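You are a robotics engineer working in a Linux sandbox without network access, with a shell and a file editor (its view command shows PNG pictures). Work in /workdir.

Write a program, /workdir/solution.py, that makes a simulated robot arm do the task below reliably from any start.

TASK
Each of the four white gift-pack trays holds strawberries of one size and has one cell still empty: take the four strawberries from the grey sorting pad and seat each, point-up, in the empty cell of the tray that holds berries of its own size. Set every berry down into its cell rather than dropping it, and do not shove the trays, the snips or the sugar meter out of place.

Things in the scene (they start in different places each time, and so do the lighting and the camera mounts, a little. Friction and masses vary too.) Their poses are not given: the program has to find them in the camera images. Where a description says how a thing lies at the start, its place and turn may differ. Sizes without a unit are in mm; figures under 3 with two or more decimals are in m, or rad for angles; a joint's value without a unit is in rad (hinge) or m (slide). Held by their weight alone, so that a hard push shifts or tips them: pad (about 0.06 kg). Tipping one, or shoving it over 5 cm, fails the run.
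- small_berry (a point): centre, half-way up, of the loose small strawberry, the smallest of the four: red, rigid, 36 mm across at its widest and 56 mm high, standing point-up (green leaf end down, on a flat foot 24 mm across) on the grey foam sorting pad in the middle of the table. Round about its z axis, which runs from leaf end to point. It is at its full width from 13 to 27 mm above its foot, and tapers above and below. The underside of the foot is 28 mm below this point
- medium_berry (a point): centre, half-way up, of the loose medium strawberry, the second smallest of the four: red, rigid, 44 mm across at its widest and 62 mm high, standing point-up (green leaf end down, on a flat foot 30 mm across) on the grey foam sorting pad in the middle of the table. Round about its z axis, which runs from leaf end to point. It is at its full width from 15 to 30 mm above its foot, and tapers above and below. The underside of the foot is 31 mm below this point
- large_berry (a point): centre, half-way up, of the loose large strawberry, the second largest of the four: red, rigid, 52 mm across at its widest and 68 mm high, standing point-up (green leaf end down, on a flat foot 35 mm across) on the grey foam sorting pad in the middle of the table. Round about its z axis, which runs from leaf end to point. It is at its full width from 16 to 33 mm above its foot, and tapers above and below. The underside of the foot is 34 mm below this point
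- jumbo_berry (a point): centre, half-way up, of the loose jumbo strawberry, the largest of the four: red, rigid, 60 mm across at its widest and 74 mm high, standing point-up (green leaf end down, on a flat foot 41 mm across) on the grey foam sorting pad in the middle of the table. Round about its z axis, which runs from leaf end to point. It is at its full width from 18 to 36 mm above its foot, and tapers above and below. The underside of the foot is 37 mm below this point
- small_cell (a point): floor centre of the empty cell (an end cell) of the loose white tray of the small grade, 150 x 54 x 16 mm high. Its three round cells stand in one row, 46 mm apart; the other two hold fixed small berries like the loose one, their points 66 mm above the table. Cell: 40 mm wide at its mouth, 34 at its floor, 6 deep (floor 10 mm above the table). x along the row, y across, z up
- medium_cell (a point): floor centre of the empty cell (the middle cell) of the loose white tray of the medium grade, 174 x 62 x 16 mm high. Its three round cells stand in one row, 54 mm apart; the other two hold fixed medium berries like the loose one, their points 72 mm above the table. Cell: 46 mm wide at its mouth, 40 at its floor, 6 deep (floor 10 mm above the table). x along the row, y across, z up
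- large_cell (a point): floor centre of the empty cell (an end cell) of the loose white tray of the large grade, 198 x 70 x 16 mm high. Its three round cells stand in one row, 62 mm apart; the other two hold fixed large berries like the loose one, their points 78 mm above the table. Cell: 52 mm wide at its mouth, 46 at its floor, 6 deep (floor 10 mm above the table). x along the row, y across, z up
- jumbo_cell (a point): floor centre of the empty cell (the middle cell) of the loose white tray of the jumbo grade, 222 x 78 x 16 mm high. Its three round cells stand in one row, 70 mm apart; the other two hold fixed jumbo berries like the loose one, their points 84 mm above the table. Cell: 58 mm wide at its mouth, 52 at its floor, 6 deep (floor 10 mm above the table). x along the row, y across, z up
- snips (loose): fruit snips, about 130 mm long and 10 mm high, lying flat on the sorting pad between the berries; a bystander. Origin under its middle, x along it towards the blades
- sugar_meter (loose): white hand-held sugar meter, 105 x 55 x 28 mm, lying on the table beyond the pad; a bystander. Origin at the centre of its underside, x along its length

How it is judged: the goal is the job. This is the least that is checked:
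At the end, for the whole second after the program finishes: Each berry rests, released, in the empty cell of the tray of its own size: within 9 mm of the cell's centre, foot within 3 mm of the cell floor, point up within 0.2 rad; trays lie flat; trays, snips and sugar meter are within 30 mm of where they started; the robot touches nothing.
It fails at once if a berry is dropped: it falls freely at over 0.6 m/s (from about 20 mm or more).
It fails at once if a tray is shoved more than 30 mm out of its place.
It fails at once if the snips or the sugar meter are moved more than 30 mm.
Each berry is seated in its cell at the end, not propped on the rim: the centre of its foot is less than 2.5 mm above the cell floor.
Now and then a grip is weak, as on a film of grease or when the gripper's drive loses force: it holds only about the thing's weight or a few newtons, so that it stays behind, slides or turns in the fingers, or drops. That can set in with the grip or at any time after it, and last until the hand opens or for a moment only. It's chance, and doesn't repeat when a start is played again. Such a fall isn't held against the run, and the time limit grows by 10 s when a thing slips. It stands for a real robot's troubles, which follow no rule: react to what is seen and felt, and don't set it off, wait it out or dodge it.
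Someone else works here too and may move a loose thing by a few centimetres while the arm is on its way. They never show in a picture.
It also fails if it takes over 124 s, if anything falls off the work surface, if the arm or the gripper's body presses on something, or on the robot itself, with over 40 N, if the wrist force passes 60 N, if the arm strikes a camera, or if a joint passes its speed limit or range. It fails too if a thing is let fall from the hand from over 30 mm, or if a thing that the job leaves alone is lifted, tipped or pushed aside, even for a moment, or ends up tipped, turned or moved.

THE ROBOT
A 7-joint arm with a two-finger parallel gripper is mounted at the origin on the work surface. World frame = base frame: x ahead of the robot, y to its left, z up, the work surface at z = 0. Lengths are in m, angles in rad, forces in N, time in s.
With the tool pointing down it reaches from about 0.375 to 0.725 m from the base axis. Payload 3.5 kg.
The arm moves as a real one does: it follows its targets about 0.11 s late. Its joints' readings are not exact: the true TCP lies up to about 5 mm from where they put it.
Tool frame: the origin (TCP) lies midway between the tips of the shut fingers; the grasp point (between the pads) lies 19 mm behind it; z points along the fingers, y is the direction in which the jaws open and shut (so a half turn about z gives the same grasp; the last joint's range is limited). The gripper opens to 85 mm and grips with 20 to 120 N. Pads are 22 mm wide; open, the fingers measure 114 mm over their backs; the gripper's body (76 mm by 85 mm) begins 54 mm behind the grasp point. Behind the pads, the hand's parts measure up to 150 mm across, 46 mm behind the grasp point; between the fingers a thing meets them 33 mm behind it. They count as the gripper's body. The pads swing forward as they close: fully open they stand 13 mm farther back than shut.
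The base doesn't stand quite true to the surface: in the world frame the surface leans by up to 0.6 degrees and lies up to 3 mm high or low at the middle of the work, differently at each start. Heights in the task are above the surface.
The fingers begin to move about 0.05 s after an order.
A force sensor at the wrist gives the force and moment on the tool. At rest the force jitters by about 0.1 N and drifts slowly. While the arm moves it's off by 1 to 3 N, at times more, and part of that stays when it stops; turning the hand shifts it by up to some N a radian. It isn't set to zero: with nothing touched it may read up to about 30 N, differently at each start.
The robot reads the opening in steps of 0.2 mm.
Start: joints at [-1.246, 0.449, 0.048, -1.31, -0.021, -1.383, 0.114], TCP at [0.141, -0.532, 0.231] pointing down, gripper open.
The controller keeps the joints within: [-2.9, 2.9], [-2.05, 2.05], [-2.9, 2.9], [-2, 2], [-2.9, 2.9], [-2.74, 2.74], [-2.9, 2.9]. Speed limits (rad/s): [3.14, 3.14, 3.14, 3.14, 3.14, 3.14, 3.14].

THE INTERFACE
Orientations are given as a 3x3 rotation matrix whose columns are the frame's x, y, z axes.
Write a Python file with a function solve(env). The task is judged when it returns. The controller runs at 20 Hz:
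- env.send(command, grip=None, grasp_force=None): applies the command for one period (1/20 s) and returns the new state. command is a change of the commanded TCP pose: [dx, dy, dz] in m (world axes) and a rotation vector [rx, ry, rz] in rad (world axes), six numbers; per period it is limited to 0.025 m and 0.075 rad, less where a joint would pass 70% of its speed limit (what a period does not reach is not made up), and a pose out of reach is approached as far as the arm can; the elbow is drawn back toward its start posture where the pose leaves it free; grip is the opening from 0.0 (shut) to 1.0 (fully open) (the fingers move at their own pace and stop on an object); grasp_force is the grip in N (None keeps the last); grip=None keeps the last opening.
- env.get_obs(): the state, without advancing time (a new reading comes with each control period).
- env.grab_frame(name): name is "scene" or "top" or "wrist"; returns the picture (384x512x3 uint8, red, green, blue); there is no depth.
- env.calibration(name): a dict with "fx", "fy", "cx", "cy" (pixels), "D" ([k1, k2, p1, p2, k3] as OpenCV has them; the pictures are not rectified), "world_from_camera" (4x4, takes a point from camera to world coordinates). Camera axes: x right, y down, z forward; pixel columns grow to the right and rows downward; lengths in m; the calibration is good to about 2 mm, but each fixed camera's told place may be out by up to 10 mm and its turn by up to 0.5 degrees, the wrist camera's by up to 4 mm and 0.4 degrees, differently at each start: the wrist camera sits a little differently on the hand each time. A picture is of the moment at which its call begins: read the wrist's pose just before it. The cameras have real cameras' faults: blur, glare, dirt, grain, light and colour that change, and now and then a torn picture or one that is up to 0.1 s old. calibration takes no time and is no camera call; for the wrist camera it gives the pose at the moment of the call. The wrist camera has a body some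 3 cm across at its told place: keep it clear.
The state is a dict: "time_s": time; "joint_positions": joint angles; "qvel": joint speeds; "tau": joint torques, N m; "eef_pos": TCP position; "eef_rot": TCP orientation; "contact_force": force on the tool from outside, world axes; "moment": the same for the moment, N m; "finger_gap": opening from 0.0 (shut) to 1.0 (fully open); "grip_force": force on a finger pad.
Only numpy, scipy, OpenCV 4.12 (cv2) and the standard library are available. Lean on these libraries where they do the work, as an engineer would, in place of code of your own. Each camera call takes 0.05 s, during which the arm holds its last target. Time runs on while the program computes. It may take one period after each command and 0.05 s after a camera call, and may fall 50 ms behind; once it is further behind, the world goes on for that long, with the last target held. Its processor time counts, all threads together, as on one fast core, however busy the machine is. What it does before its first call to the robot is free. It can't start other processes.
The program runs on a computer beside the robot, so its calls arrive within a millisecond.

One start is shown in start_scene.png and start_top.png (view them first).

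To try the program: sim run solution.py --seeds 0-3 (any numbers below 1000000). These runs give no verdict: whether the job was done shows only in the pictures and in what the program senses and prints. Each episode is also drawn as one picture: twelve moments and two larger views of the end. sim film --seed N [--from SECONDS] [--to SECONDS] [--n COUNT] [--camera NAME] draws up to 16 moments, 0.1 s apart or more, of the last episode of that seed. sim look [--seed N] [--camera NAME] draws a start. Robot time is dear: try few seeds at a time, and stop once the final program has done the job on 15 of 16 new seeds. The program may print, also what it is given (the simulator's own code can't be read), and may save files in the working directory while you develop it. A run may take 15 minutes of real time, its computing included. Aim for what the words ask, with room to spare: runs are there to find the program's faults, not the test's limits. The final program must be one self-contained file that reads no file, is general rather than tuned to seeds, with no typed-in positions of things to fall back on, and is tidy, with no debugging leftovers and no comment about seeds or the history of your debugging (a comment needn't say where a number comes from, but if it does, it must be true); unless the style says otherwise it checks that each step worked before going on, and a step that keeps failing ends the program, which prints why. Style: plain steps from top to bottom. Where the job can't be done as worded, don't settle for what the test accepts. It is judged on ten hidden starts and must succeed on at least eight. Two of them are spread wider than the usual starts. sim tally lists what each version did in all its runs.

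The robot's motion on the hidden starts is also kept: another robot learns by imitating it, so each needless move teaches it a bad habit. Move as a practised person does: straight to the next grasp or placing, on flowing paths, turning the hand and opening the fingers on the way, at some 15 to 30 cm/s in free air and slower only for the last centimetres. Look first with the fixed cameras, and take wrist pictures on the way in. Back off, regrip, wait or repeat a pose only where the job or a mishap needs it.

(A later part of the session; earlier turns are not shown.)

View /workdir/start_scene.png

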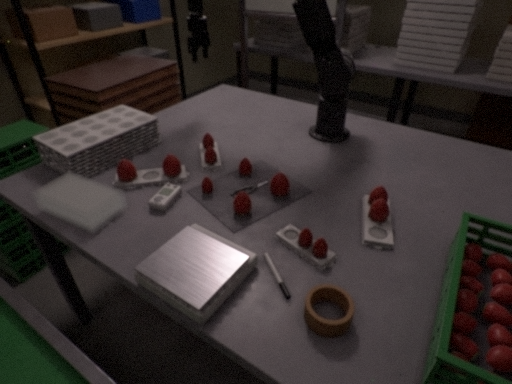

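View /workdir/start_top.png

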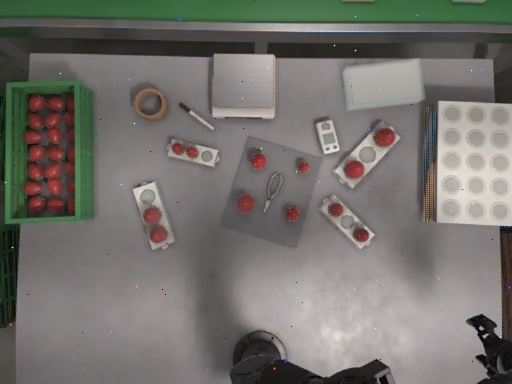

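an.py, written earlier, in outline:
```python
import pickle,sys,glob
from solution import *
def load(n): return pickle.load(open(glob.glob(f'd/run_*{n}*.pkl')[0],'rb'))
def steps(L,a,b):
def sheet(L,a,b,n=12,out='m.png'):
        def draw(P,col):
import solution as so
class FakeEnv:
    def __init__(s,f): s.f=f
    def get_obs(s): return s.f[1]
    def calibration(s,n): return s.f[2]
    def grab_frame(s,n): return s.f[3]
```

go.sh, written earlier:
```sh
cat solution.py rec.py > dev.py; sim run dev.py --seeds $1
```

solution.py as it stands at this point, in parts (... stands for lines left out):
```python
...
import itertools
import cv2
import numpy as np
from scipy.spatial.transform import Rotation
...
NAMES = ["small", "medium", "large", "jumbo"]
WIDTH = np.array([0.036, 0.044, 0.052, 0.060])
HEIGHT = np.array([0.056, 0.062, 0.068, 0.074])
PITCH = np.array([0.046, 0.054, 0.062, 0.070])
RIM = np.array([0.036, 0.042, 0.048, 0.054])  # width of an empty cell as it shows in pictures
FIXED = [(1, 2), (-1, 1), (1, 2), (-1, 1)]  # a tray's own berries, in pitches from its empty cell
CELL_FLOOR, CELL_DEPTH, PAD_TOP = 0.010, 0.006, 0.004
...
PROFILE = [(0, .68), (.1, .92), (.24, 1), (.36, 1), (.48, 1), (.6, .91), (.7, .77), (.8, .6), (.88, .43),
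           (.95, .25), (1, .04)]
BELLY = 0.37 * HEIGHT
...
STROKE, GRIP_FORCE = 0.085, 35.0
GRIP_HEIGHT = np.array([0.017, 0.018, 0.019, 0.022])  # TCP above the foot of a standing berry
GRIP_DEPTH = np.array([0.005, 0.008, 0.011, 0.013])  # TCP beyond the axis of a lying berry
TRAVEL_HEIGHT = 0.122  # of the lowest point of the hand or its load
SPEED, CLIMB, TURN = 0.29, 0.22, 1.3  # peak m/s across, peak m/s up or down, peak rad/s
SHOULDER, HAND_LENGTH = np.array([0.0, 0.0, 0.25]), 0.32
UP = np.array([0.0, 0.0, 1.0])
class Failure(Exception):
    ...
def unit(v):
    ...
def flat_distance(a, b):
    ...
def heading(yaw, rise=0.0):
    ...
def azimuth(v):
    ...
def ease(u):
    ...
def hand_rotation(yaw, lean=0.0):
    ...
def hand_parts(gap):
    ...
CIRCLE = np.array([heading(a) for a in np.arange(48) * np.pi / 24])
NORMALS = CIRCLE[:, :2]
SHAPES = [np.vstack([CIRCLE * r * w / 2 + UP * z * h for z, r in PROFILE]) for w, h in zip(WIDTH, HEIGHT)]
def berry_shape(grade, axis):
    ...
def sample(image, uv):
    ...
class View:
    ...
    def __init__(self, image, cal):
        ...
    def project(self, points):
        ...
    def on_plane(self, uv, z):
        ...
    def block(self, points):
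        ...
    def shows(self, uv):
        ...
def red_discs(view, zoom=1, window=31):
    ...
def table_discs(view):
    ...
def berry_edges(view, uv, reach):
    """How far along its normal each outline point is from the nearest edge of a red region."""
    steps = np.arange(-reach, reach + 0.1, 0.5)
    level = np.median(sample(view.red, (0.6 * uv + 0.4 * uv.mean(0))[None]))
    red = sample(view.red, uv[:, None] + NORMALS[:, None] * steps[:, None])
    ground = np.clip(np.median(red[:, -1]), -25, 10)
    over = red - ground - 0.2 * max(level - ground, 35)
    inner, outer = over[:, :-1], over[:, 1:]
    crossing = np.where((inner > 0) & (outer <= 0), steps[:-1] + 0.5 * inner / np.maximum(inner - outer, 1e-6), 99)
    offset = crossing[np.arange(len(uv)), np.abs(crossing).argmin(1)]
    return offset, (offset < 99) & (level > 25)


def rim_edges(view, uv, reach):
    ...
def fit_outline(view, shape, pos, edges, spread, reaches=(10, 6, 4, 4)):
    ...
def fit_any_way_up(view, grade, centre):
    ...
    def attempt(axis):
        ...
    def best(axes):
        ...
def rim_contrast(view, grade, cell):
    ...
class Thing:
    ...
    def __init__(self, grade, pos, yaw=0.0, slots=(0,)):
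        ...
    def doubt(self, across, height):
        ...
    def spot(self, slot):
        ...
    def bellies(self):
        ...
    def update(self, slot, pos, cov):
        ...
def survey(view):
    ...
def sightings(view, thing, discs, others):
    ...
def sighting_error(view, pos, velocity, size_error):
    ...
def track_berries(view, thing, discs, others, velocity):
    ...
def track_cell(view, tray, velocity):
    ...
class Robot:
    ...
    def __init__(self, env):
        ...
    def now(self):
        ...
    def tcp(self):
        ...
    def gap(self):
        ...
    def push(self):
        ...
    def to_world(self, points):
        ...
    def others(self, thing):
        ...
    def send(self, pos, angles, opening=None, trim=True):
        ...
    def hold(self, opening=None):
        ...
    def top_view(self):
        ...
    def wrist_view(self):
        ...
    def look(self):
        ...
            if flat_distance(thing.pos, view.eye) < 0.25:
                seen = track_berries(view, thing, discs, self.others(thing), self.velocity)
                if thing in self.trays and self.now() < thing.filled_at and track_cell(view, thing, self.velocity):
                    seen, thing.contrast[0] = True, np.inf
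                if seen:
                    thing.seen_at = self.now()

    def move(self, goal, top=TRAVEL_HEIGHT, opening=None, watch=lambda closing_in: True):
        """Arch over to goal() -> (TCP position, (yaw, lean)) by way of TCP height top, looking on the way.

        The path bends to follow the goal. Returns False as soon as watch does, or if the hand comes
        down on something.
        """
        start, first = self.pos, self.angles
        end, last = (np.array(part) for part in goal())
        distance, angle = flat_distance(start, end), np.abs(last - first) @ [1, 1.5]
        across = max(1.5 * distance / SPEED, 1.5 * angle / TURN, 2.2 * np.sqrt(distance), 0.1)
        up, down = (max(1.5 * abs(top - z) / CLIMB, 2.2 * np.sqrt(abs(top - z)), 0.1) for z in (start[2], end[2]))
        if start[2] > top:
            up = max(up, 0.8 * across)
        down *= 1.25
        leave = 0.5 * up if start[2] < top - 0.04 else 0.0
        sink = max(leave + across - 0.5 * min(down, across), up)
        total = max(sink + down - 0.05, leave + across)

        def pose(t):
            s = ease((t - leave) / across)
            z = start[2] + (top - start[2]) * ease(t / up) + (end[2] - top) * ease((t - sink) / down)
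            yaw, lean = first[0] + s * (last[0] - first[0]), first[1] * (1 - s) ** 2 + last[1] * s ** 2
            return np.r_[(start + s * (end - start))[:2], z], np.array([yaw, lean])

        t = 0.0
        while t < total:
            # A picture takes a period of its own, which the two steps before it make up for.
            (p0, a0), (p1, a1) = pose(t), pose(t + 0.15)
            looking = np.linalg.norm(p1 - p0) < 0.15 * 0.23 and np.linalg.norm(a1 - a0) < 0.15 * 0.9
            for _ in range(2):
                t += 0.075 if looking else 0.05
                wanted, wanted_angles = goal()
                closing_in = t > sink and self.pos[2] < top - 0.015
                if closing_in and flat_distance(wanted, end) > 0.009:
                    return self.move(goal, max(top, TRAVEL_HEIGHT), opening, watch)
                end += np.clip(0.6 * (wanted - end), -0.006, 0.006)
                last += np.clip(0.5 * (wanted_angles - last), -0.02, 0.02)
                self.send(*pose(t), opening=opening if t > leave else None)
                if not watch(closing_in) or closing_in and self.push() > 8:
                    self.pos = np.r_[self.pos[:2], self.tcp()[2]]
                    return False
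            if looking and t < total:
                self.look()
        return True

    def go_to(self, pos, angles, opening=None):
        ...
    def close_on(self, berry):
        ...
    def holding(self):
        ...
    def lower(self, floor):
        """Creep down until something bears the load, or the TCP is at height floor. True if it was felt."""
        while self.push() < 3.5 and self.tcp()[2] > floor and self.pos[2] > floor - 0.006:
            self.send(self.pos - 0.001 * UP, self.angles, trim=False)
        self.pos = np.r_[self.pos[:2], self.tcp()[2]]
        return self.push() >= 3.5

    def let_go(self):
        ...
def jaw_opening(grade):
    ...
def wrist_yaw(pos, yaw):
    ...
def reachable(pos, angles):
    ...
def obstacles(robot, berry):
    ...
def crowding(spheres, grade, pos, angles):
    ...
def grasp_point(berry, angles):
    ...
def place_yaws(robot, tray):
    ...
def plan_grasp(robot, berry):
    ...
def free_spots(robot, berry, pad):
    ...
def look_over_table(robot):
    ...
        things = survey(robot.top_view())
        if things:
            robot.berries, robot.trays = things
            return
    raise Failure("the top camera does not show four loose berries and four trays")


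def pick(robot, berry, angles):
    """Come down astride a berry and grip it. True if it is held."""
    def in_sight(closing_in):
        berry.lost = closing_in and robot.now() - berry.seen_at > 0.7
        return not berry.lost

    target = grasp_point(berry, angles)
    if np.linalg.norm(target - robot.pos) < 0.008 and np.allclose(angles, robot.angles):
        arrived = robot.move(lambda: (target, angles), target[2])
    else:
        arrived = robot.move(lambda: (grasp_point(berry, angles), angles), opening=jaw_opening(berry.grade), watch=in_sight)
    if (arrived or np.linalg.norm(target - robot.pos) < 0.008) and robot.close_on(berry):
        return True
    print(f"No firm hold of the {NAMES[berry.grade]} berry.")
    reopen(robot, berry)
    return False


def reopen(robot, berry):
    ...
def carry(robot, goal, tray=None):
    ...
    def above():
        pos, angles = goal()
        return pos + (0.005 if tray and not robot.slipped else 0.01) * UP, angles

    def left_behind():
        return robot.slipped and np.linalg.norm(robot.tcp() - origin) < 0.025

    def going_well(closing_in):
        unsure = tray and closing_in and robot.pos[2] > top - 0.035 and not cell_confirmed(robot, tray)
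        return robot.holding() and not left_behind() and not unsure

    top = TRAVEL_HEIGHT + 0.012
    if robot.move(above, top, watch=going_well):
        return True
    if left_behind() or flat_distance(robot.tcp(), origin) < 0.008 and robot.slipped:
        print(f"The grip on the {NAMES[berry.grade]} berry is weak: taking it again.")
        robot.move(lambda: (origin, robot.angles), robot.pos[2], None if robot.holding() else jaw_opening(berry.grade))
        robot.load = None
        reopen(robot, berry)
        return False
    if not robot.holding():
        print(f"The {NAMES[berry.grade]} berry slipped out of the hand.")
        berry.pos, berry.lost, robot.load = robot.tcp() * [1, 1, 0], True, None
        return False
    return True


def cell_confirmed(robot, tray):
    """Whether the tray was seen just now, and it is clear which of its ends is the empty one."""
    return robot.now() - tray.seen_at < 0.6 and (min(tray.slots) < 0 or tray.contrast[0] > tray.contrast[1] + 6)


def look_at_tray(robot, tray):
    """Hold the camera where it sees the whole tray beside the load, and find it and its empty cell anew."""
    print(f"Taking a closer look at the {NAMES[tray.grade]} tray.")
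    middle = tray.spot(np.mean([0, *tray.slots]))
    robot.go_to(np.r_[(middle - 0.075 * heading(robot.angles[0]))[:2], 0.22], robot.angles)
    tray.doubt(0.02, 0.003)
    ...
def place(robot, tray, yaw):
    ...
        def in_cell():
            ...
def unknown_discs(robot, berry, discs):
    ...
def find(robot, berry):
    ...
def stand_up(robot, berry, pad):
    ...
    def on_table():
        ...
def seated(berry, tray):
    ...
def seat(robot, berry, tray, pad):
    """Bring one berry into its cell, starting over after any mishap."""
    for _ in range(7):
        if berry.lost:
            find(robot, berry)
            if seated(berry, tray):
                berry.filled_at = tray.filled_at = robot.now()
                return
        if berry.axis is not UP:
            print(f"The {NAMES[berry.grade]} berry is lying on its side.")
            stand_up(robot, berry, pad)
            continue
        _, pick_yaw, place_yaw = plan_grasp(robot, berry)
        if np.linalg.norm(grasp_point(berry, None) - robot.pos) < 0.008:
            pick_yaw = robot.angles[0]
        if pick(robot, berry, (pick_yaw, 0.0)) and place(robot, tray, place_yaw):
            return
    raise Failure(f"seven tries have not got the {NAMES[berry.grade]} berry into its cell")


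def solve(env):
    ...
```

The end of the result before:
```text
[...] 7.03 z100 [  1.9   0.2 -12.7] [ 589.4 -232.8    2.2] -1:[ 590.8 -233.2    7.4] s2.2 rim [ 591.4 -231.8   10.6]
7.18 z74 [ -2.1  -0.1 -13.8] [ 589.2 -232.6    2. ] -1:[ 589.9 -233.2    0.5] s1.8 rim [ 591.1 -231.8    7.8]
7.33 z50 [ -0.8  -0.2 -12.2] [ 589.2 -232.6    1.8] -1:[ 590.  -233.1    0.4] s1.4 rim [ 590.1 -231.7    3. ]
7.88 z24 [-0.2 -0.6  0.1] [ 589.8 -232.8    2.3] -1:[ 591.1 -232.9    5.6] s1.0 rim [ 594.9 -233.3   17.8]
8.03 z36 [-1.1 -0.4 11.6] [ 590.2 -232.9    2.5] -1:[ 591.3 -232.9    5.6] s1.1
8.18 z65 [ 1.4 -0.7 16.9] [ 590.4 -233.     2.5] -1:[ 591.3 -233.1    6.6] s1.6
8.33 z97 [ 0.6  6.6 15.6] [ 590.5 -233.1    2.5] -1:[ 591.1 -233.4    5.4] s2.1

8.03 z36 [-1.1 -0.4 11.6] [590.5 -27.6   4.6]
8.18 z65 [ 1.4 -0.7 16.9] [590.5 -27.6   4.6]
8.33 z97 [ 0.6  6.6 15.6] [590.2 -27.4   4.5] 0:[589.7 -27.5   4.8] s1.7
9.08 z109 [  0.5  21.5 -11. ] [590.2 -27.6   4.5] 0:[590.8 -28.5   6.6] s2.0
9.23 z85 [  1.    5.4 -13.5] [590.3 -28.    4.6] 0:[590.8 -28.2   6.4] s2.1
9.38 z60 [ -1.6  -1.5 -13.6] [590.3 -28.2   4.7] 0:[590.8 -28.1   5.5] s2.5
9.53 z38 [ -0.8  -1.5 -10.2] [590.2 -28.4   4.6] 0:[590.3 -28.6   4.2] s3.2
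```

```bash
cd /workdir; sed -i 's/ground - 0.2 \* max/ground - 0.23 * max/' solution.py; time sh go.sh 1-2
```

```text
seed 1: ran (27.93 s, 0.08 s of it while the program computed)
  peaks (forces smoothed over 0.04 s; joint_speed as a share of its limit): {'wrist_N': 18.65, 'joint_speed': 0.42}
  printed:
    d/run_215927768.pkl
    set down small [-0.8 -1.3  1. ] [-0.6 -1.8 16.3] 6.313790361584848 11.16376598224198 [-2.5 -2.5 -2.3  8.1]
    set down large [ 0.5 -0.5  2. ] [ 0.2 -1.9 18.3] 5.009538457617401 10.728200938917087 [-2.8 -2.6 -2.5 12.4]
    set down medium [ 0.2 -0.6  0.4] [-0.6 -1.4 18.9] 6.477099253465157 11.374900138642028 [-2.1 -2.1 -1.8  8.7]
    Taking a closer look at the jumbo tray.
    set down jumbo [-0.5 -0.8  0.8] [-0.9 -1.4 21.8] 4.770134606642621 10.13735971909327 [-2.7 -2.8 -1.2  7.9]
    [array([-1.5, -1.4, -0. ]), array([-0.1, -0.7, -0.3]), array([-0. , -1. ,  0.8]), array([-1.2, -0.3, -0.9])]
    All four berries are seated.
seed 2: ran (29.21 s, 0.16 s of it while the program computed)
  peaks (forces smoothed over 0.04 s; joint_speed as a share of its limit): {'wrist_N': 10.61, 'joint_speed': 0.4}
  printed:
    d/run_215928209.pkl
    set down jumbo [-0.8 -1.2 -1.1] [-2.   1.9 21.5] 3.014410418266918 7.992952823472953 [-6.8 -6.8 -5.6  3.1]
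    No firm hold of the medium berry.
    set down medium [ 1.  -1.   1.1] [-0.3  1.1 18.4] 4.842359216037409 11.887039506174967 [-6.7 -7.  -6.6 -2.7]
    set down large [-0.5 -0.6 -2.3] [-0.   1.3 19.2] 3.4311657582558954 9.395130585173463 [-6.7 -7.1 -6.9  2.7]
    set down small [-0.1 -1.3  2.3] [-0.5  1.7 16.4] 2.881572496458725 8.524606855160604 [-6.  -5.6 -6.2  4.7]
    [array([ 0.7, -0.7, -0.1]), array([ 0.1, -0.7, -0.8]), array([-1.6, -1.8, -3.6]), array([-0.7,  0.9, -1.8])]
    All four berries are seated.
seed 1 drawn, picture: /workdir/pics/film_4_1.png
seed 2 drawn, picture: /workdir/pics/film_4_2.png
2 run

real	1m41.965s
user	0m0.041s
sys	0m0.004s
```

```bash
cd /workdir; cat >> an.py <<'E'
def plot(L,out='m2.png'):
    t=np.array([o['time_s'] for _,_,o in L['steps']]);P=np.array([o['eef_pos'] for _,_,o in L['steps']]);im=np.full((900,1800,3),255,np.uint8)
    v=np.r_[0,np.linalg.norm(np.diff(P,axis=0),axis=1)/np.diff(t)]
    F=np.array([o['contact_force'][2] for _,_,o in L['steps']]);G=np.array([[o['finger_gap'],o['grip_force']] for _,_,o in L['steps']])
    for y,c in ((220-P[:,2]*800,(255,0,0)),(450-v*600,(0,0,255)),(600-(F-np.median(F))*5,(0,120,0)),(740-G[:,0]*100,(0,0,0)),(740-G[:,1]*2,(200,0,200)),(820-P[:,1]*180,(0,120,200))):
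        cv2.polylines(im,[np.c_[t/t[-1]*1790,y].astype(np.int32)],False,c,1,cv2.LINE_AA)
    for k in range(0,int(t[-1]),2): cv2.putText(im,str(k),(int(k/t[-1]*1790),470),0,.5,(0,0,0))
    cv2.imwrite(out,im)
E
python3 -c "
from an import *
L=load('215927768');plot(L);sheet(L,21.5,28,12);meas(L,7,20,27)
L=load('215928209');steps(L,9,13.5)"
```

View /workdir/m.png

View /workdir/m2.png

View /workdir/pics/film_4_2.png

```text
20.73 z123 [ 2.3 24.7  0.4] [613.  248.7  10.9] -1:[611.5 245.9  12.3] s4.2 1:[613.1 256.5   5.3] s3.8 rim [611.9 251.1   4.5]
20.88 z118 [ 1.  18.2 -5.6] [613.2 249.2  10.5] 1:[613.  254.9   6.3] s1.7 rim [612.3 250.6   5.3]
21.03 z101 [  3.4   9.3 -10.7] [613.6 249.7   9.8] 1:[614.1 255.9   3.3] s1.5 rim [613.6 253.1   1.3]
21.18 z76 [ -0.7   1.2 -13.5] [613.2 249.6   9.7] 1:[612.4 254.3   5.3] s1.7 rim [612.3 250.1   6.5]
21.33 z52 [ -0.3  -0.3 -12.3] [613.1 249.6   9.7] 1:[612.8 253.5   7.1] s2.9 rim [612.1 249.9   6.8]
21.88 z27 [-0.1  0.1  0.3] [612.9 249.3  10. ] 1:[612.6 252.3   8.6] s3.8 rim [611.5 250.6   6.1]
22.03 z37 [-2.  -0.3 11.1] [612.9 249.3  10. ] 1:[612.6 253.    8. ] s3.7 rim [611.5 251.1   5.7]
22.18 z67 [ 1.7  1.2 17.2] [612.9 249.3   9.8] 1:[612.5 252.5   6.7] s2.0 rim [611.5 251.4   4.9]
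22.98 z113 [-4.4 17.4 -3.8] [613.2 249.4   9.8] 1:[614.1 248.3   6.1] s1.6 rim [613.5 249.8   9.5]
23.13 z134 [-1.2 -0.7 12.4] [613.5 249.2   9.9] 1:[614.2 248.5   7.3] s1.9 rim [613.4 249.9   7.8]
23.28 z162 [-0.2  1.1 16.5] [613.7 249.2  10. ] 1:[614.2 248.6   7.5] s2.4 rim [613.8 249.8   9.6]
23.43 z193 [-5.  -1.3 16.1] [613.8 249.2  10. ] 1:[614.4 248.7   5.7] s2.9 rim [613.7 249.7   7.9]
23.58 z215 [-14.8   8.6   6.9] [613.8 249.2  10. ] -1:[611.1 249.6   9.4] s11.5 1:[614.8 248.6   6.9] s3.2 rim [613.9 249.9   6.4]
23.73 z220 [-12.5   8.9  -0.2] [614.  249.4   9.9] -1:[612.6 250.1   4.2] s6.6 1:[615.5 248.5   7.1] s3.2 rim [614.1 250.    8.3]
23.88 z220 [-4.4  1.1 -0.1] [614.4 249.7  10.2] -1:[612.5 249.6   4.4] s4.3 1:[616.1 249.1   5.8] s3.2 rim [614.3 249.9   6.1]
23.93 z220 [-4.4  1.1 -0.1] [614.4 249.8  10.4] -1:[612.8 249.6   4.7] s4.2 1:[616.2 249.2   6.1] s3.2 rim [614.2 249.9   6.8]
23.98 z220 [-4.4  1.1 -0.1] [614.4 249.8  10.6] -1:[612.5 249.5   3.9] s4.2 1:[616.2 249.3   6.8] s3.2 rim [614.1 249.9   7.1]
24.13 z219 [ 1.2  0.5 -0.4] [614.4 249.8  10.8] -1:[612.4 249.6   4.4] s4.3 1:[616.1 249.2   6.3] s3.2 rim [614.3 250.    6.5]
24.58 z152 [ 17.3  -2.9 -19.4] [614.4 249.8  10.7] 1:[614.6 249.5   7.3] s2.2 rim [613.6 249.8   7.1]
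24.73 z134 [ 3.6 -2.2 -4.3] [614.7 249.8  10.4] 1:[615.1 249.4   5.7] s2.0 rim [615.  249.6  10.1]
24.88 z129 [ 0.6  4.4 -4.3] [614.6 250.2  10.4] 1:[614.7 251.2   5.9] s1.9 rim [614.2 251.3   8.8]
25.03 z110 [ -1.2  -1.4 -11.8] [614.4 250.   10.5] 1:[614.3 249.2   6.2] s1.6 rim [612.7 249.8   4.8]
25.18 z86 [  0.2  -1.1 -13.3] [614.5 249.7  10.1] 1:[614.2 248.9   0.1] s1.4 rim [613.5 249.3   3.7]
25.33 z62 [  0.2  -0.9 -12.3] [614.2 249.7  10.1] 1:[613.8 249.3   5.4] s1.0 rim [613.8 249.4  13.5]
26.03 z32 [-0.1 -0.1  0.1] [614.1 249.6  10. ] 1:[613.9 249.3   6.7] s0.7
26.18 z44 [ 0.8  0.1 11.8] [614.2 249.6   9.9] 1:[614.1 249.5   6.4] s0.8
26.33 z72 [ 1.5  2.1 16.2] [614.1 249.7   9.8] 1:[614.  249.6   7.2] s1.1
26.48 z101 [ 0.3  0.9 14. ] [614.1 249.6   9.7] 1:[613.9 249.4   6.4] s1.5
9.01 [ 621.7 -236.9  121.6] [ 3.  13.8  0. ] [-2.2 -2.1 -5.9] 0.82 70.0 0.0 1.22
9.06 [ 624.2 -224.1  121.7] [ 3.1 14.1  0. ] [-0.3 -4.2 -5.1] 0.82 70.0 0.0 1.2
9.11 [ 627.6 -209.5  121.6] [ 3.1 14.1  0.1] [-0.6 -2.8 -6.2] 0.82 70.0 0.0 1.17
9.16 [ 630.9 -194.8  121.7] [ 3.1 14.   0.1] [ 0.2 -3.1 -7.6] 0.82 70.0 0.0 1.15
9.21 [ 634.3 -179.9  121.7] [ 3.  13.6  0.1] [ 1.6 -1.6 -8.8] 0.82 70.0 0.0 1.12
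9.26 [ 637.7 -164.8  121.8] [ 2.9 13.1 -0.9] [ 0.5 -1.3 -7.3] 0.82 70.0 0.0 1.1
9.31 [ 641.1 -150.4  121.6] [ 2.7 12.3 -2.6] [ 0.8 -1.2 -5.5] 0.82 70.0 0.0 1.07
9.36 [ 644.2 -137.7  120.6] [ 2.5 11.3 -4.1] [ 0.4 -0.9 -4.2] 0.82 70.0 0.0 1.05
9.41 [ 646.9 -125.4  118.5] [ 3.2 14.6 -8.7] [ 0.2  0.1 -5.3] 0.82 70.0 0.0 1.03
9.46 [ 650.  -113.6  115.3] [  2.4  11.2 -10.9] [ 1.4 -1.8 -4.1] 0.82 70.0 0.0 1.01
9.51 [ 653.  -100.9  108.3] [-0.1 -0.  20.7] [ 2.2 -4.1 -9.7] 0.82 70.0 0.0 0.99
9.61 [653.4 -86.8 110.5] [0.  0.  3.1] [-0.1 -1.1 -6.2] None 70.0 0.0 0.96
9.66 [653.8 -87.2 114.3] [-0.  -0.   7.9] [ 0.9 -1.8 -6.3] None 70.0 0.0 0.96
9.76 [653.8 -88.3 123.5] [-0.1 -0.  10.3] [-0.3 -2.3 -6.4] None 70.0 0.0 0.96
9.81 [653.3 -88.4 128.3] [-0.1 -0.  10.6] [ 0.1 -2.1 -8.7] 0.82 70.0 0.0 0.96
9.91 [653.5 -89.6 143.7] [-0.1 -0.   8.5] [ 0.1 -2.5 -4.9] 0.82 70.0 0.0 0.95
9.96 [653.4 -89.6 148.9] [-0.1  0.1  4.3] [-0.3 -2.4 -6.3] 0.82 70.0 0.0 0.95
10.06 [653.5 -89.2 158.4] [-0.1  0.1  0.2] [ 0.1 -1.6 -4.2] 0.82 70.0 0.0 0.95
10.11 [653.4 -88.6 159.8] [-0.1  0.   0. ] [ 0.2 -1.7 -6. ] 0.82 70.0 0.0 0.95
10.21 [652.9 -88.1 160. ] [-0.1 -0.1  0. ] [-0.1 -1.5 -6.3] None 70.0 0.0 0.95
10.26 [652.8 -88.2 160.1] [0. 0. 0.] [-0.1 -1.7 -6.3] None 70.0 0.0 0.95
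10.31 [652.7 -88.2 160.2] [0. 0. 0.] [ 0.  -1.6 -6.5] None 70.0 0.0 0.95
10.41 [652.7 -88.3 160.5] [-0.1  0.4 -2.9] [-0.1 -1.6 -6.2] 0.82 70.0 0.0 0.95
10.46 [652.8 -88.3 160.4] [-0.2  0.8 -7.3] [-0.3 -1.7 -5.2] 0.82 70.0 0.0 0.94
10.56 [652.9 -87.2 155.1] [-0.2  0.8 -6.3] [-0.1 -1.5 -6.8] 0.82 70.0 0.0 0.89
10.61 [652.9 -86.7 152.3] [-0.3  0.9 -6.6] [ 0.4 -1.9 -5.9] 0.82 70.0 0.0 0.86
10.66 [653.  -86.  147.4] [-0.4  0.9 -6.1] [ 1.  -1.4 -7.1] 0.82 70.0 0.0 0.81
10.71 [652.7 -85.1 141.4] [-0.4  0.9 -5.1] [ 0.8  0.2 -6.1] 0.82 70.0 0.0 0.76
10.76 [652.2 -84.1 135.5] [-0.5  1.2 -4.2] [ 0.5 -0.4 -7. ] 0.82 70.0 0.0 0.7
10.81 [651.7 -83.2 130.4] [-0.3  0.7 -1.5] [-0.2 -1.5 -6.7] 0.82 70.0 0.0 0.64
10.91 [650.9 -81.6 124.7] [-0.1 -0.  -5.1] [-0.3 -1.5 -5.7] 0.82 70.0 0.0 0.55
10.96 [651.3 -81.6 122.8] [ 0.  -0.1 -8.2] [ 0.1 -1.7 -4.3] 0.82 70.0 0.0 0.53
11.06 [651.3 -81.  112.6] [ -0.1  -0.  -10.6] [-0.6 -1.1 -5.9] 0.82 70.0 0.0 0.51
11.11 [651.  -81.7 107. ] [ -0.1  -0.1 -12.1] [-2. -1. -4.] 0.82 70.0 0.0 0.51
11.21 [650.4 -82.4  89.9] [ -0.   -0.1 -13.1] [ 0.1 -1.4 -6.5] 0.82 70.0 0.0 0.51
11.26 [650.  -82.8  83. ] [  0.1   0.1 -13. ] [-0.1 -1.2 -4.7] 0.82 70.0 0.0 0.51
11.36 [650.  -82.6  63.7] [  0.1   0.3 -12.2] [-0.7 -1.9 -8.4] 0.82 70.0 0.0 0.51
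11.41 [650.2 -82.6  56.9] [  0.1   0.2 -10.4] [ 0.3 -1.9 -4. ] 0.82 70.0 0.0 0.51
11.51 [650.3 -82.   40.1] [ 0.   0.3 -8. ] [-0.3 -0.8 -7.7] 0.82 70.0 0.0 0.51
11.56 [649.7 -82.1  35.1] [ 0.1  0.1 -4.7] [ 0.1 -1.5 -5.5] 0.82 70.0 0.0 0.51
11.61 [649.9 -82.   29.4] [ 0.2  0.1 -0. ] [-0.2 -1.1 -7.4] 0.0 70.0 0.0 0.51
11.66 [649.9 -81.6  25.3] [0. 0. 0.] [-0.1 -0.9 -7.6] 0.0 64.3 0.0 0.51
11.71 [650.  -81.4  23.7] [0. 0. 0.] [-0.  -1.2 -6.4] 0.0 57.0 0.0 0.51
11.76 [650.1 -81.4  23.2] [0. 0. 0.] [ 0.2 -1.1 -6. ] 0.0 49.7 0.0 0.51
11.81 [650.2 -81.2  23. ] [0. 0. 0.] [-0.2  0.2  5.7] 0.0 42.2 22.6 0.51
11.86 [650.2 -81.2  23.2] [0. 0. 0.] [ 0.2 -1.1  0.5] 0.0 41.5 35.1 0.51
11.91 [650.2 -81.2  23.3] [0.  0.  3.1] [ 0.1 -1.2 -2.3] None 41.5 34.9 0.5
11.96 [650.1 -81.1  23.5] [ 0.1 -0.1  8.4] [ 0.  -1.4 -6.5] None 41.5 35.4 0.5
12.06 [648.9 -80.9  29. ] [ 0.1 -0.1 12.3] [-0.3 -1.1 -7. ] None 41.5 35.4 0.5
12.11 [648.8 -80.9  34.5] [ 0.3 -0.1 15. ] [-0.3 -1.  -9.5] None 41.5 35.4 0.5
12.21 [650.  -82.2  55. ] [ 0.3 -0.1 16.3] [ 1.1 -2.6 -4.9] None 41.5 35.5 0.49
12.26 [650.6 -82.4  63.5] [-0.   2.2 16.3] [ 1.4 -2.1 -9. ] None 41.5 35.5 0.49
12.36 [650.2 -82.8  87.5] [-0.4  6.1 15. ] [-0.2 -1.2 -4.4] None 41.5 35.5 0.49
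12.41 [650.7 -81.7  95.8] [-0.6  9.8 12.4] [ 3.4 -0.4 -8.3] None 41.5 35.5 0.49
12.51 [649.  -73.5 116.2] [-0.9 12.7  8.5] [ 0.8 -3.9 -4.5] None 41.5 35.5 0.49
12.56 [650.3 -65.1 121.8] [-0.9 15.2  3.2] [ 4.3 -2.6 -7.4] None 41.5 35.5 0.49
12.66 [648.5 -42.8 131.6] [-1.  11.4  0. ] [ 0.7 -2.9 -4.6] None 41.5 35.5 0.49
12.71 [650.5 -30.2 133.2] [-0.9 12.2  0. ] [ 1.5  0.3 -5.1] None 41.5 35.5 0.48
12.76 [649.1 -21.3 133.5] [-1.4 12.9  0. ] [ 1.2 -1.8 -5.5] None 41.5 35.5 0.48
12.81 [647.2 -12.1 133.4] [-1.2 13.5  0. ] [-0.3 -0.1 -5.3] None 41.5 35.5 0.49
12.86 [645.5  -2.6 133.5] [-1.1 13.9  0. ] [-0.1  0.1 -5.8] None 41.5 35.5 0.49
12.91 [643.2  10.5 133.6] [-1.  14.3  0.1] [-1.3 -0.7 -7.1] None 41.5 35.5 0.49
12.96 [642.1  25.3 133.6] [-0.8 14.5  0.1] [ 0.4 -2.8 -6.4] None 41.5 35.5 0.49
13.01 [641.3  41.2 133.6] [-0.8 14.5  0.1] [-0.2 -0.9 -7. ] None 41.5 35.5 0.49
13.06 [640.9  57.  133.7] [-0.8 14.4  0.1] [ 0.3 -1.6 -6. ] None 41.5 35.5 0.49
13.11 [640.5  72.9 133.7] [-0.9 14.3  0.1] [ 1.2 -0.7 -6.9] None 41.5 35.5 0.49
13.16 [639.5  88.7 134.3] [-0.9 13.9  0.1] [ 1.4 -0.5 -6.5] None 41.5 35.5 0.49
13.21 [638.6 102.7 135.1] [-0.9 13.5 -0.1] [ 0.3 -2.1 -7.3] None 41.5 35.5 0.49
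13.26 [637.7 116.4 135.5] [-0.9 12.9 -0.2] [ 0.2  2.1 -6.2] None 41.5 35.5 0.49
13.31 [636.8 129.9 135.5] [-0.8 12.2 -0.4] [ 0.1  1.  -6.7] None 41.5 35.5 0.49
13.36 [635.9 142.8 135.3] [-1.1 16.7 -3.1] [-0.1 -0.7 -7.7] None 41.5 35.5 0.49
13.41 [635.2 155.7 134.4] [-0.9 14.3 -6.6] [-0.8 -1.3 -6.4] None 41.5 35.5 0.49
```

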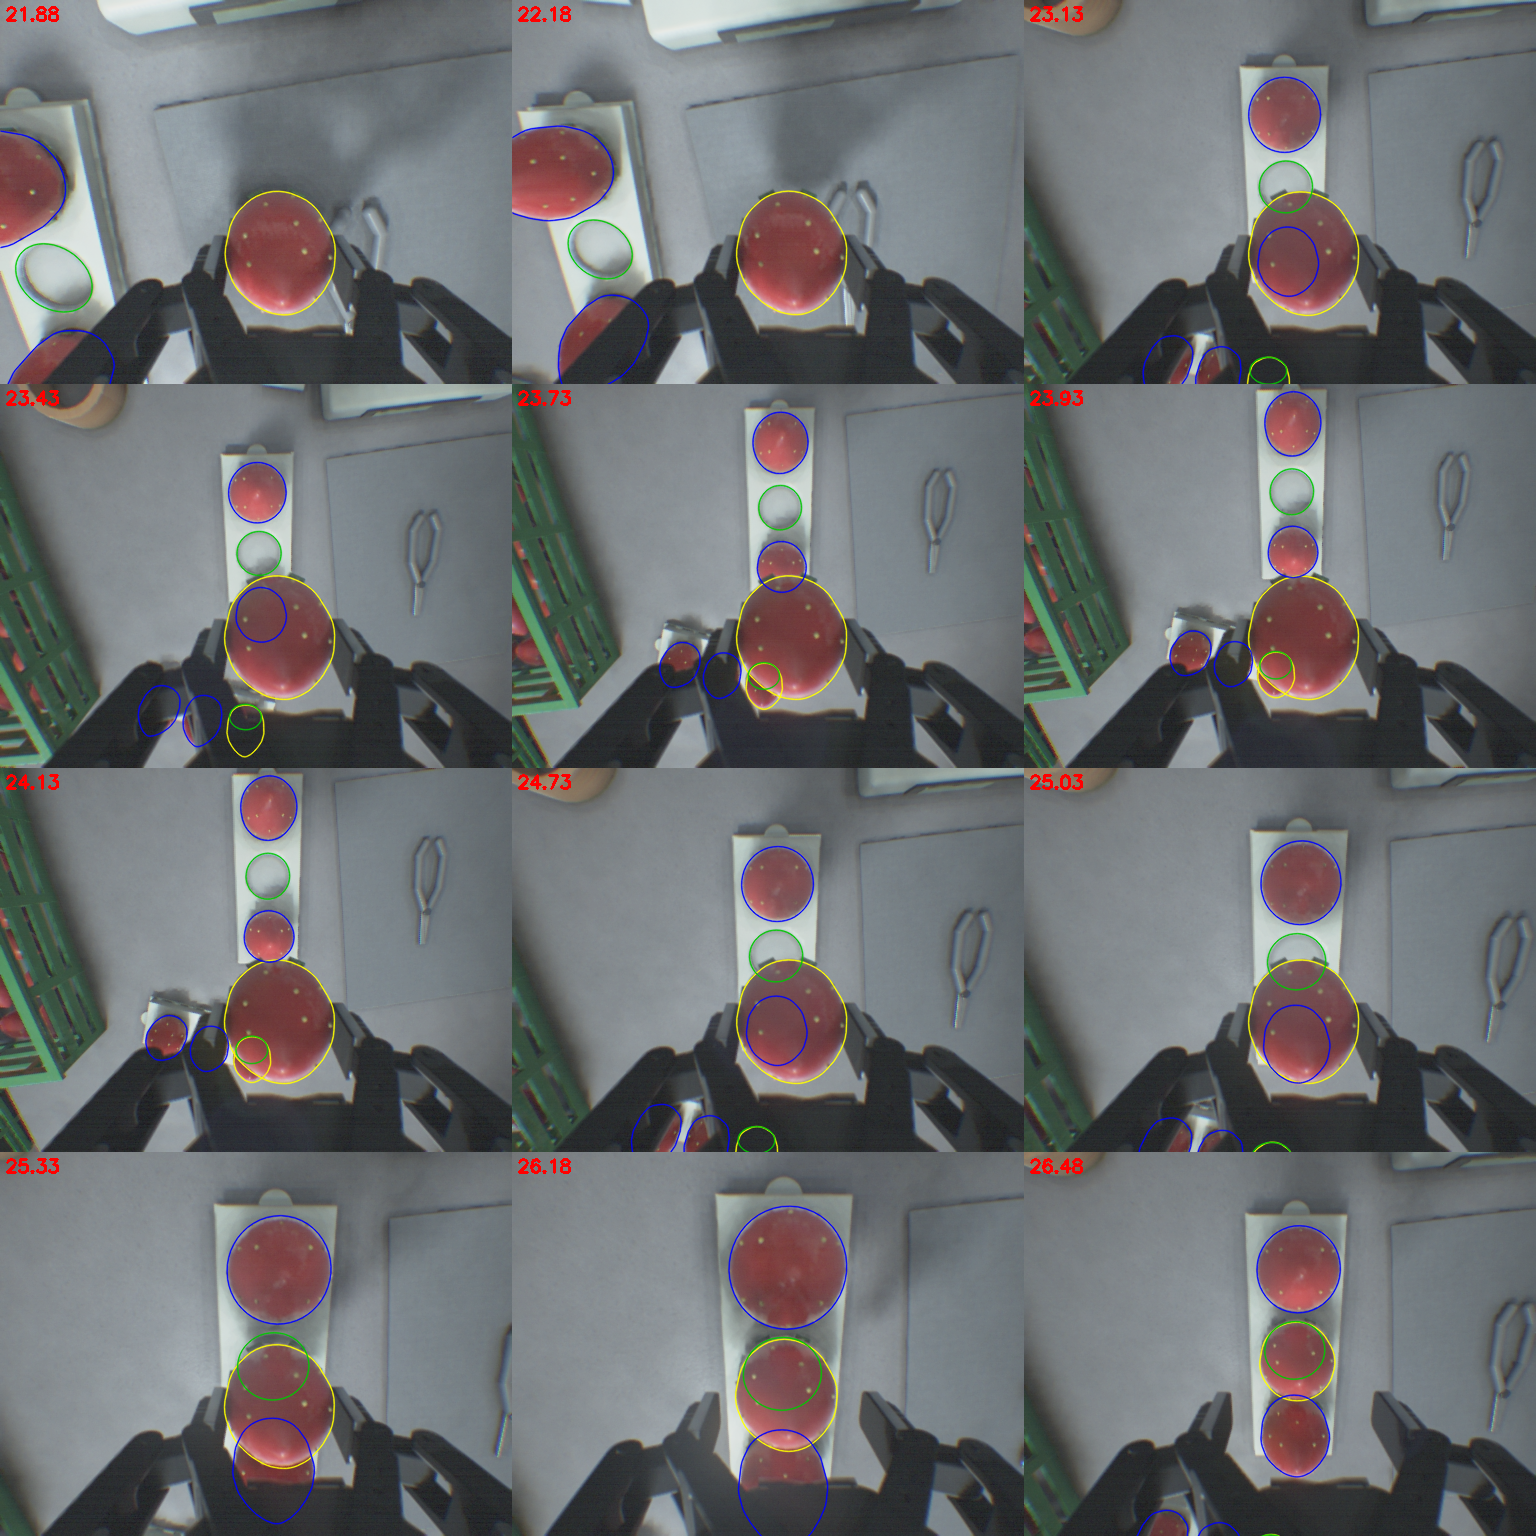

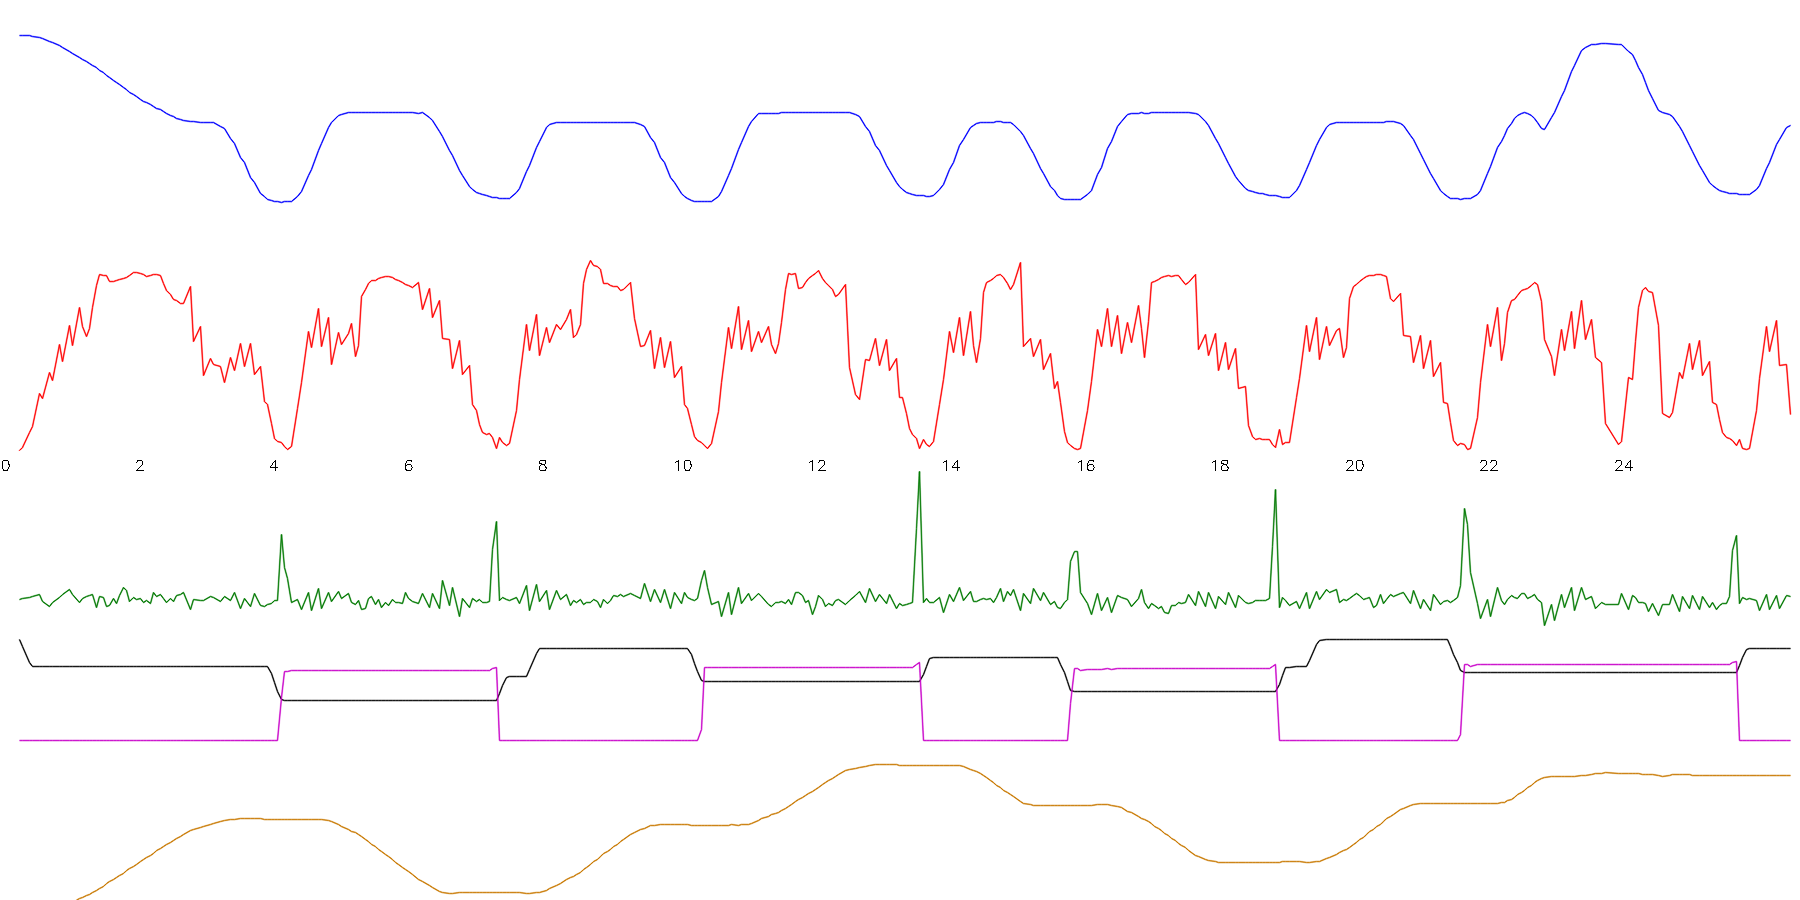

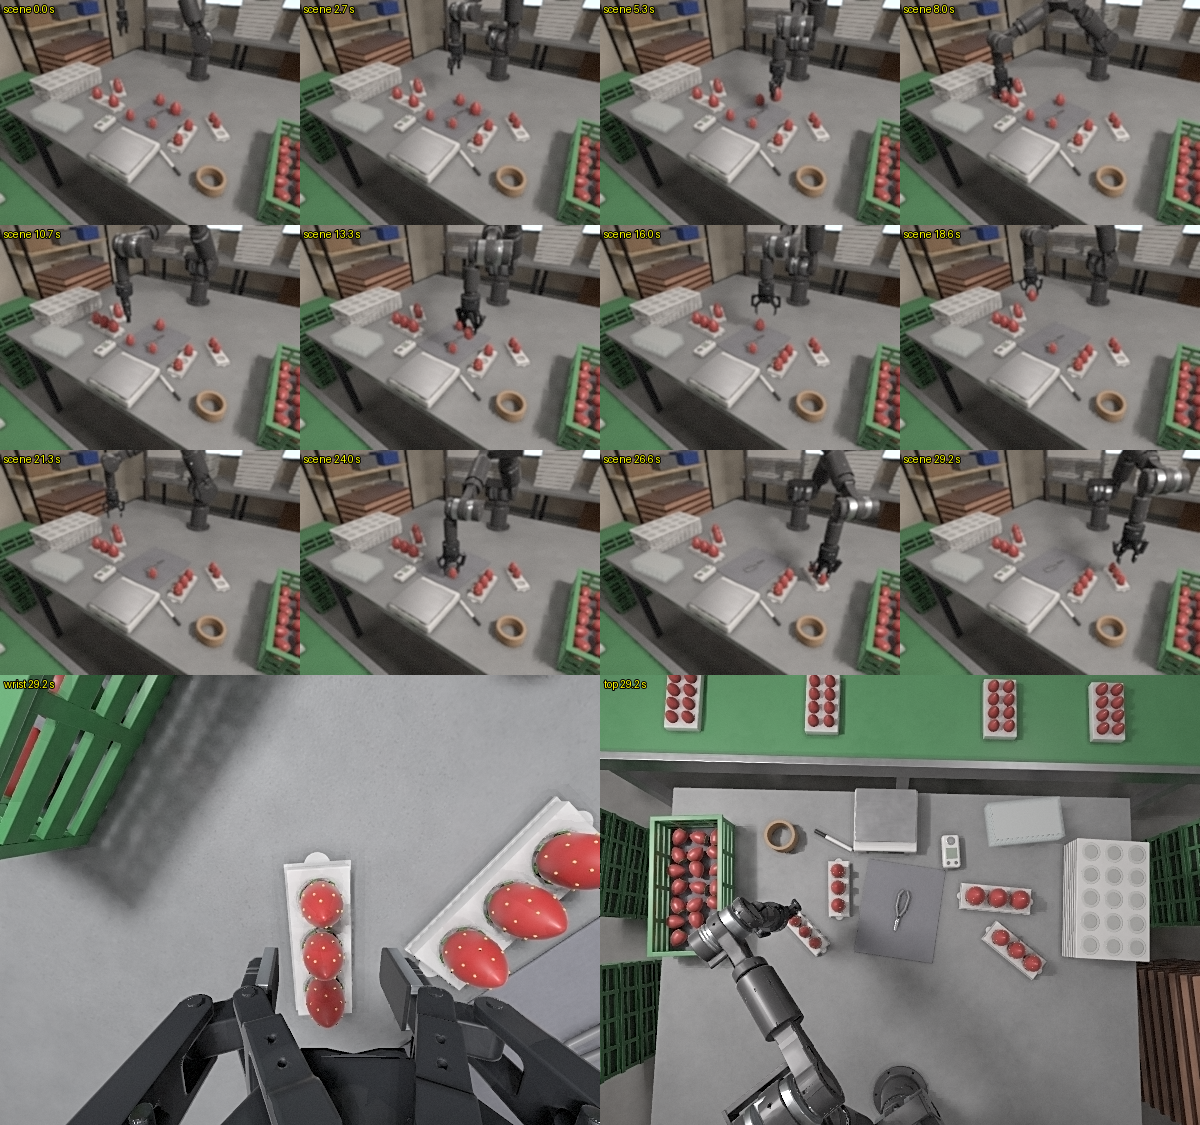

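```bash
cd /workdir; python3 - <<'E'
s=open('solution.py').read()
def rep(a,b):
    global s
    assert s.count(a)==1,a
    s=s.replace(a,b)
rep('''opening=None, watch=lambda closing_in: True):
        """Arch over to goal() -> (TCP position, (yaw, lean)) by way of TCP height top, looking on the way.

        The path bends to follow the goal. Returns False as soon as watch does, or if the hand comes
        down on something.
''','''opening=None, target=None, watch=lambda: True):
        """Arch over to goal() -> (TCP position, (yaw, lean)) by way of TCP height top, looking on the way.

        The path bends to follow the goal. Stops and returns False if watch() does, if the target is not
        in sight before the hand sinks between the things, or if the hand comes down on something.
''')
rep('''        t = 0.0
        while t < total:''','''        t, checked = 0.0, target is None
        while t < total:''')
rep('''            looking = np.linalg.norm(p1 - p0) < 0.15 * 0.23 and np.linalg.norm(a1 - a0) < 0.15 * 0.9
''','''            looking = (np.linalg.norm(p1 - p0) < 0.15 * 0.2 or t > sink - 0.4) and np.linalg.norm(a1 - a0) < 0.15
''')
rep('''                wanted, wanted_angles = goal()
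                closing_in = t > sink and self.pos[2] < top - 0.015
                if closing_in and flat_distance(wanted, end) > 0.009:
                    return self.move(goal, max(top, TRAVEL_HEIGHT), opening, watch)
''','''                closing_in = t > sink and self.pos[2] < top - 0.025
                if closing_in and not checked:
                    checked = self.sees(target)
                    if not checked:
                        return False
                wanted, wanted_angles = goal()
                if closing_in and flat_distance(wanted, end) > 0.009:
                    return self.move(goal, top, opening, target, watch)
''')
rep("if not watch(closing_in) or","if not watch() or")
rep('''    def move(self, goal''','''    def sees(self, thing):
        """Whether a thing was seen just now, or is in one of three more pictures."""
        for _ in range(3):
            if self.now() - thing.seen_at > 0.4:
                self.hold()
                self.look()
        return self.now() - thing.seen_at <= 0.4 and (min(thing.slots) < 1 or thing.contrast[0] > thing.contrast[1] + 6)

    def move(self, goal''')
rep('''    def in_sight(closing_in):
        berry.lost = closing_in and robot.now() - berry.seen_at > 0.7
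        return not berry.lost

    target = grasp_point(berry, angles)
    if np.linalg.norm(target - robot.pos) < 0.008 and np.allclose(angles, robot.angles):
        arrived = robot.move(lambda: (target, angles), target[2])
    else:
        arrived = robot.move(lambda: (grasp_point(berry, angles), angles), opening=jaw_opening(berry.grade), watch=in_sight)
    if (arrived or np.linalg.norm(target - robot.pos) < 0.008) and robot.close_on(berry):
        return True
    print(f"No firm hold of the {NAMES[berry.grade]} berry.")
    reopen(robot, berry)
    return False
''','''    top = robot.pos[2] if astride(robot, berry) and np.allclose(angles, robot.angles) else TRAVEL_HEIGHT
    robot.move(lambda: (grasp_point(berry, angles), angles), top, jaw_opening(berry.grade), berry)
    if not astride(robot, berry):
        print(f"The {NAMES[berry.grade]} berry is not where it was, or something is in the way.")
        berry.lost = True
    elif not robot.close_on(berry):
        print(f"No firm hold of the {NAMES[berry.grade]} berry.")
        reopen(robot, berry)
    return robot.load is berry
''')
rep('''def pick(robot''','''def astride(robot, berry):
    return np.linalg.norm(grasp_point(berry, robot.angles) - robot.pos) < 0.008


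def pick(robot''')
rep("if np.linalg.norm(grasp_point(berry, None) - robot.pos) < 0.008:","if astride(robot, berry):")
rep('''    def going_well(closing_in):
        unsure = tray and closing_in and robot.pos[2] > top - 0.035 and not cell_confirmed(robot, tray)
        return robot.holding() and not left_behind() and not unsure

    top = TRAVEL_HEIGHT + 0.012
    if robot.move(above, top, watch=going_well):
        return True
    if left_behind() or flat_distance(robot.tcp(), origin) < 0.008 and robot.slipped:
''','''    robot.move(above, TRAVEL_HEIGHT + 0.012, target=tray, watch=lambda: robot.holding() and not left_behind())
    if left_behind():
''')
rep('''def cell_confirmed(robot, tray):
    """Whether the tray was seen just now, and it is clear which of its ends is the empty one."""
    return robot.now() - tray.seen_at < 0.6 and (min(tray.slots) < 0 or tray.contrast[0] > tray.contrast[1] + 6)


''','')
rep("self.pos - 0.001 * UP","self.pos - 0.0008 * UP")
open('solution.py','w').write(s)
E
cat > tip.py <<'E'

# ---- development only: lay chosen berries over gently instead of placing them
_place = place
_n = [0]
def place(robot, tray, yaw):
    _n[0] += 1
    if _n[0] not in TIP: return _place(robot, tray, yaw)
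    berry = robot.load; sp = obstacles(robot, berry); spot = berry.pos.copy()
    ways = [(crowding(sp, berry.grade, spot + .02*UP, (y, l)) + .1*abs(y-robot.angles[0]), (y, l)) for y in azimuth(spot)+np.arange(-2.4,2.6,.2) for l in (.8,-.8) if reachable(spot,(y,l))]
    end = min(ways)[1]; print('TIP', NAMES[berry.grade], robot.now(), min(ways))
    goal = lambda: (spot + .35*WIDTH[berry.grade]*.72*UP - hand_rotation(*end) @ robot.load_foot, end)
    if carry(robot, goal):
        robot.lower(goal()[0][2]-.01); robot.let_go(); berry.lost = True
    return False
_find = find
def find(robot, berry):
    _find(robot, berry); print('found', robot.now(), berry.pos*1000, berry.axis*10)
E
cat > gotip.sh <<'E'
(cat solution.py rec.py tip.py; echo "TIP=$2") > devtip.py; sim run devtip.py --seeds $1
E
sh gotip.sh 3 "(1,4)"
```

```text
seed 3: stopped at 61.21 s: the program stopped with an error, or used up its computing time (61.21 s, 0.11 s of it while the program computed)
  peaks (forces smoothed over 0.04 s; joint_speed as a share of its limit): {'wrist_N': 13.76, 'joint_speed': 0.54}
  printed:
    Traceback (most recent call last):
      File "/workdir/devtip.py", line 873, in solve
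        finally: _pk.dump(_LOG, open(name, 'wb'))
                 ~~~~~~~~^^^^^^^^^^^^^^^^^^^^^^^^
    OSError: [Errno 27] File too large
    d/run_216100377.pkl
    TIP medium 4.1583 (np.float64(0.015264910656957842), (np.float64(-0.6421489988872153), 0.8))
    found 9.7583 [512.5 -31.4  26.3] [ 7.7 -6.3  0. ]
    The medium berry is lying on its side.
    found 18.7583 [312.6 429.5  -4.4] [ 0.  0. 10.]
    set down medium [-1.2  0.3 -5.6] [-1.8  1.7 17.6] -7.64335790521916 7.331307045504865 [-0.4 -0.5 -0.1  6.6]
    set down jumbo [-0.2 -0.1  0.4] [-0.9  1.1 22.7] 0.10272946459998025 7.389131784876264 [0.5 0.  0.3 7.2]
    TIP large 35.1583 (np.float64(0.004647177103999522), (np.float64(-0.864700287006997), -0.8))
    found 40.4583 [658.8 104.4  28.8] [-5.5  8.3  0. ]
    The large berry is lying on its side.
    The large berry is not where it was, or something is in the way.
    found 44.3083 [662.4 107.9  27.5] [-6.7  7.4  0. ]
    The large berry is lying on its side.
    The large berry is not where it was, or something is in the way.
    found 48.2083 [660.4 105.3  29.8] [-5.9  8.   0. ]
    The large berry is lying on its side.
    The large berry is not where it was, or something is in the way.
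    found 52.0583 [660.1 105.5  28.7] [-5.9  8.   0. ]
    The large berry is lying on its side.
    The large berry is not where it was, or something is in the way.
    found 55.7583 [660.2 105.5  29. ] [-5.9  8.   0. ]
    The large berry is lying on its side.
    The large berry is not where it was, or something is in the way.
    found 59.4583 [660.  105.6  28.4] [-5.9  8.   0. ]
    The large berry is lying on its side.
    The large berry is not where it was, or something is in the way.
    Stopped: seven tries have not got the large berry into its cell.
seed 3 drawn, picture: /workdir/pics/film_5_3.png
1 run
```

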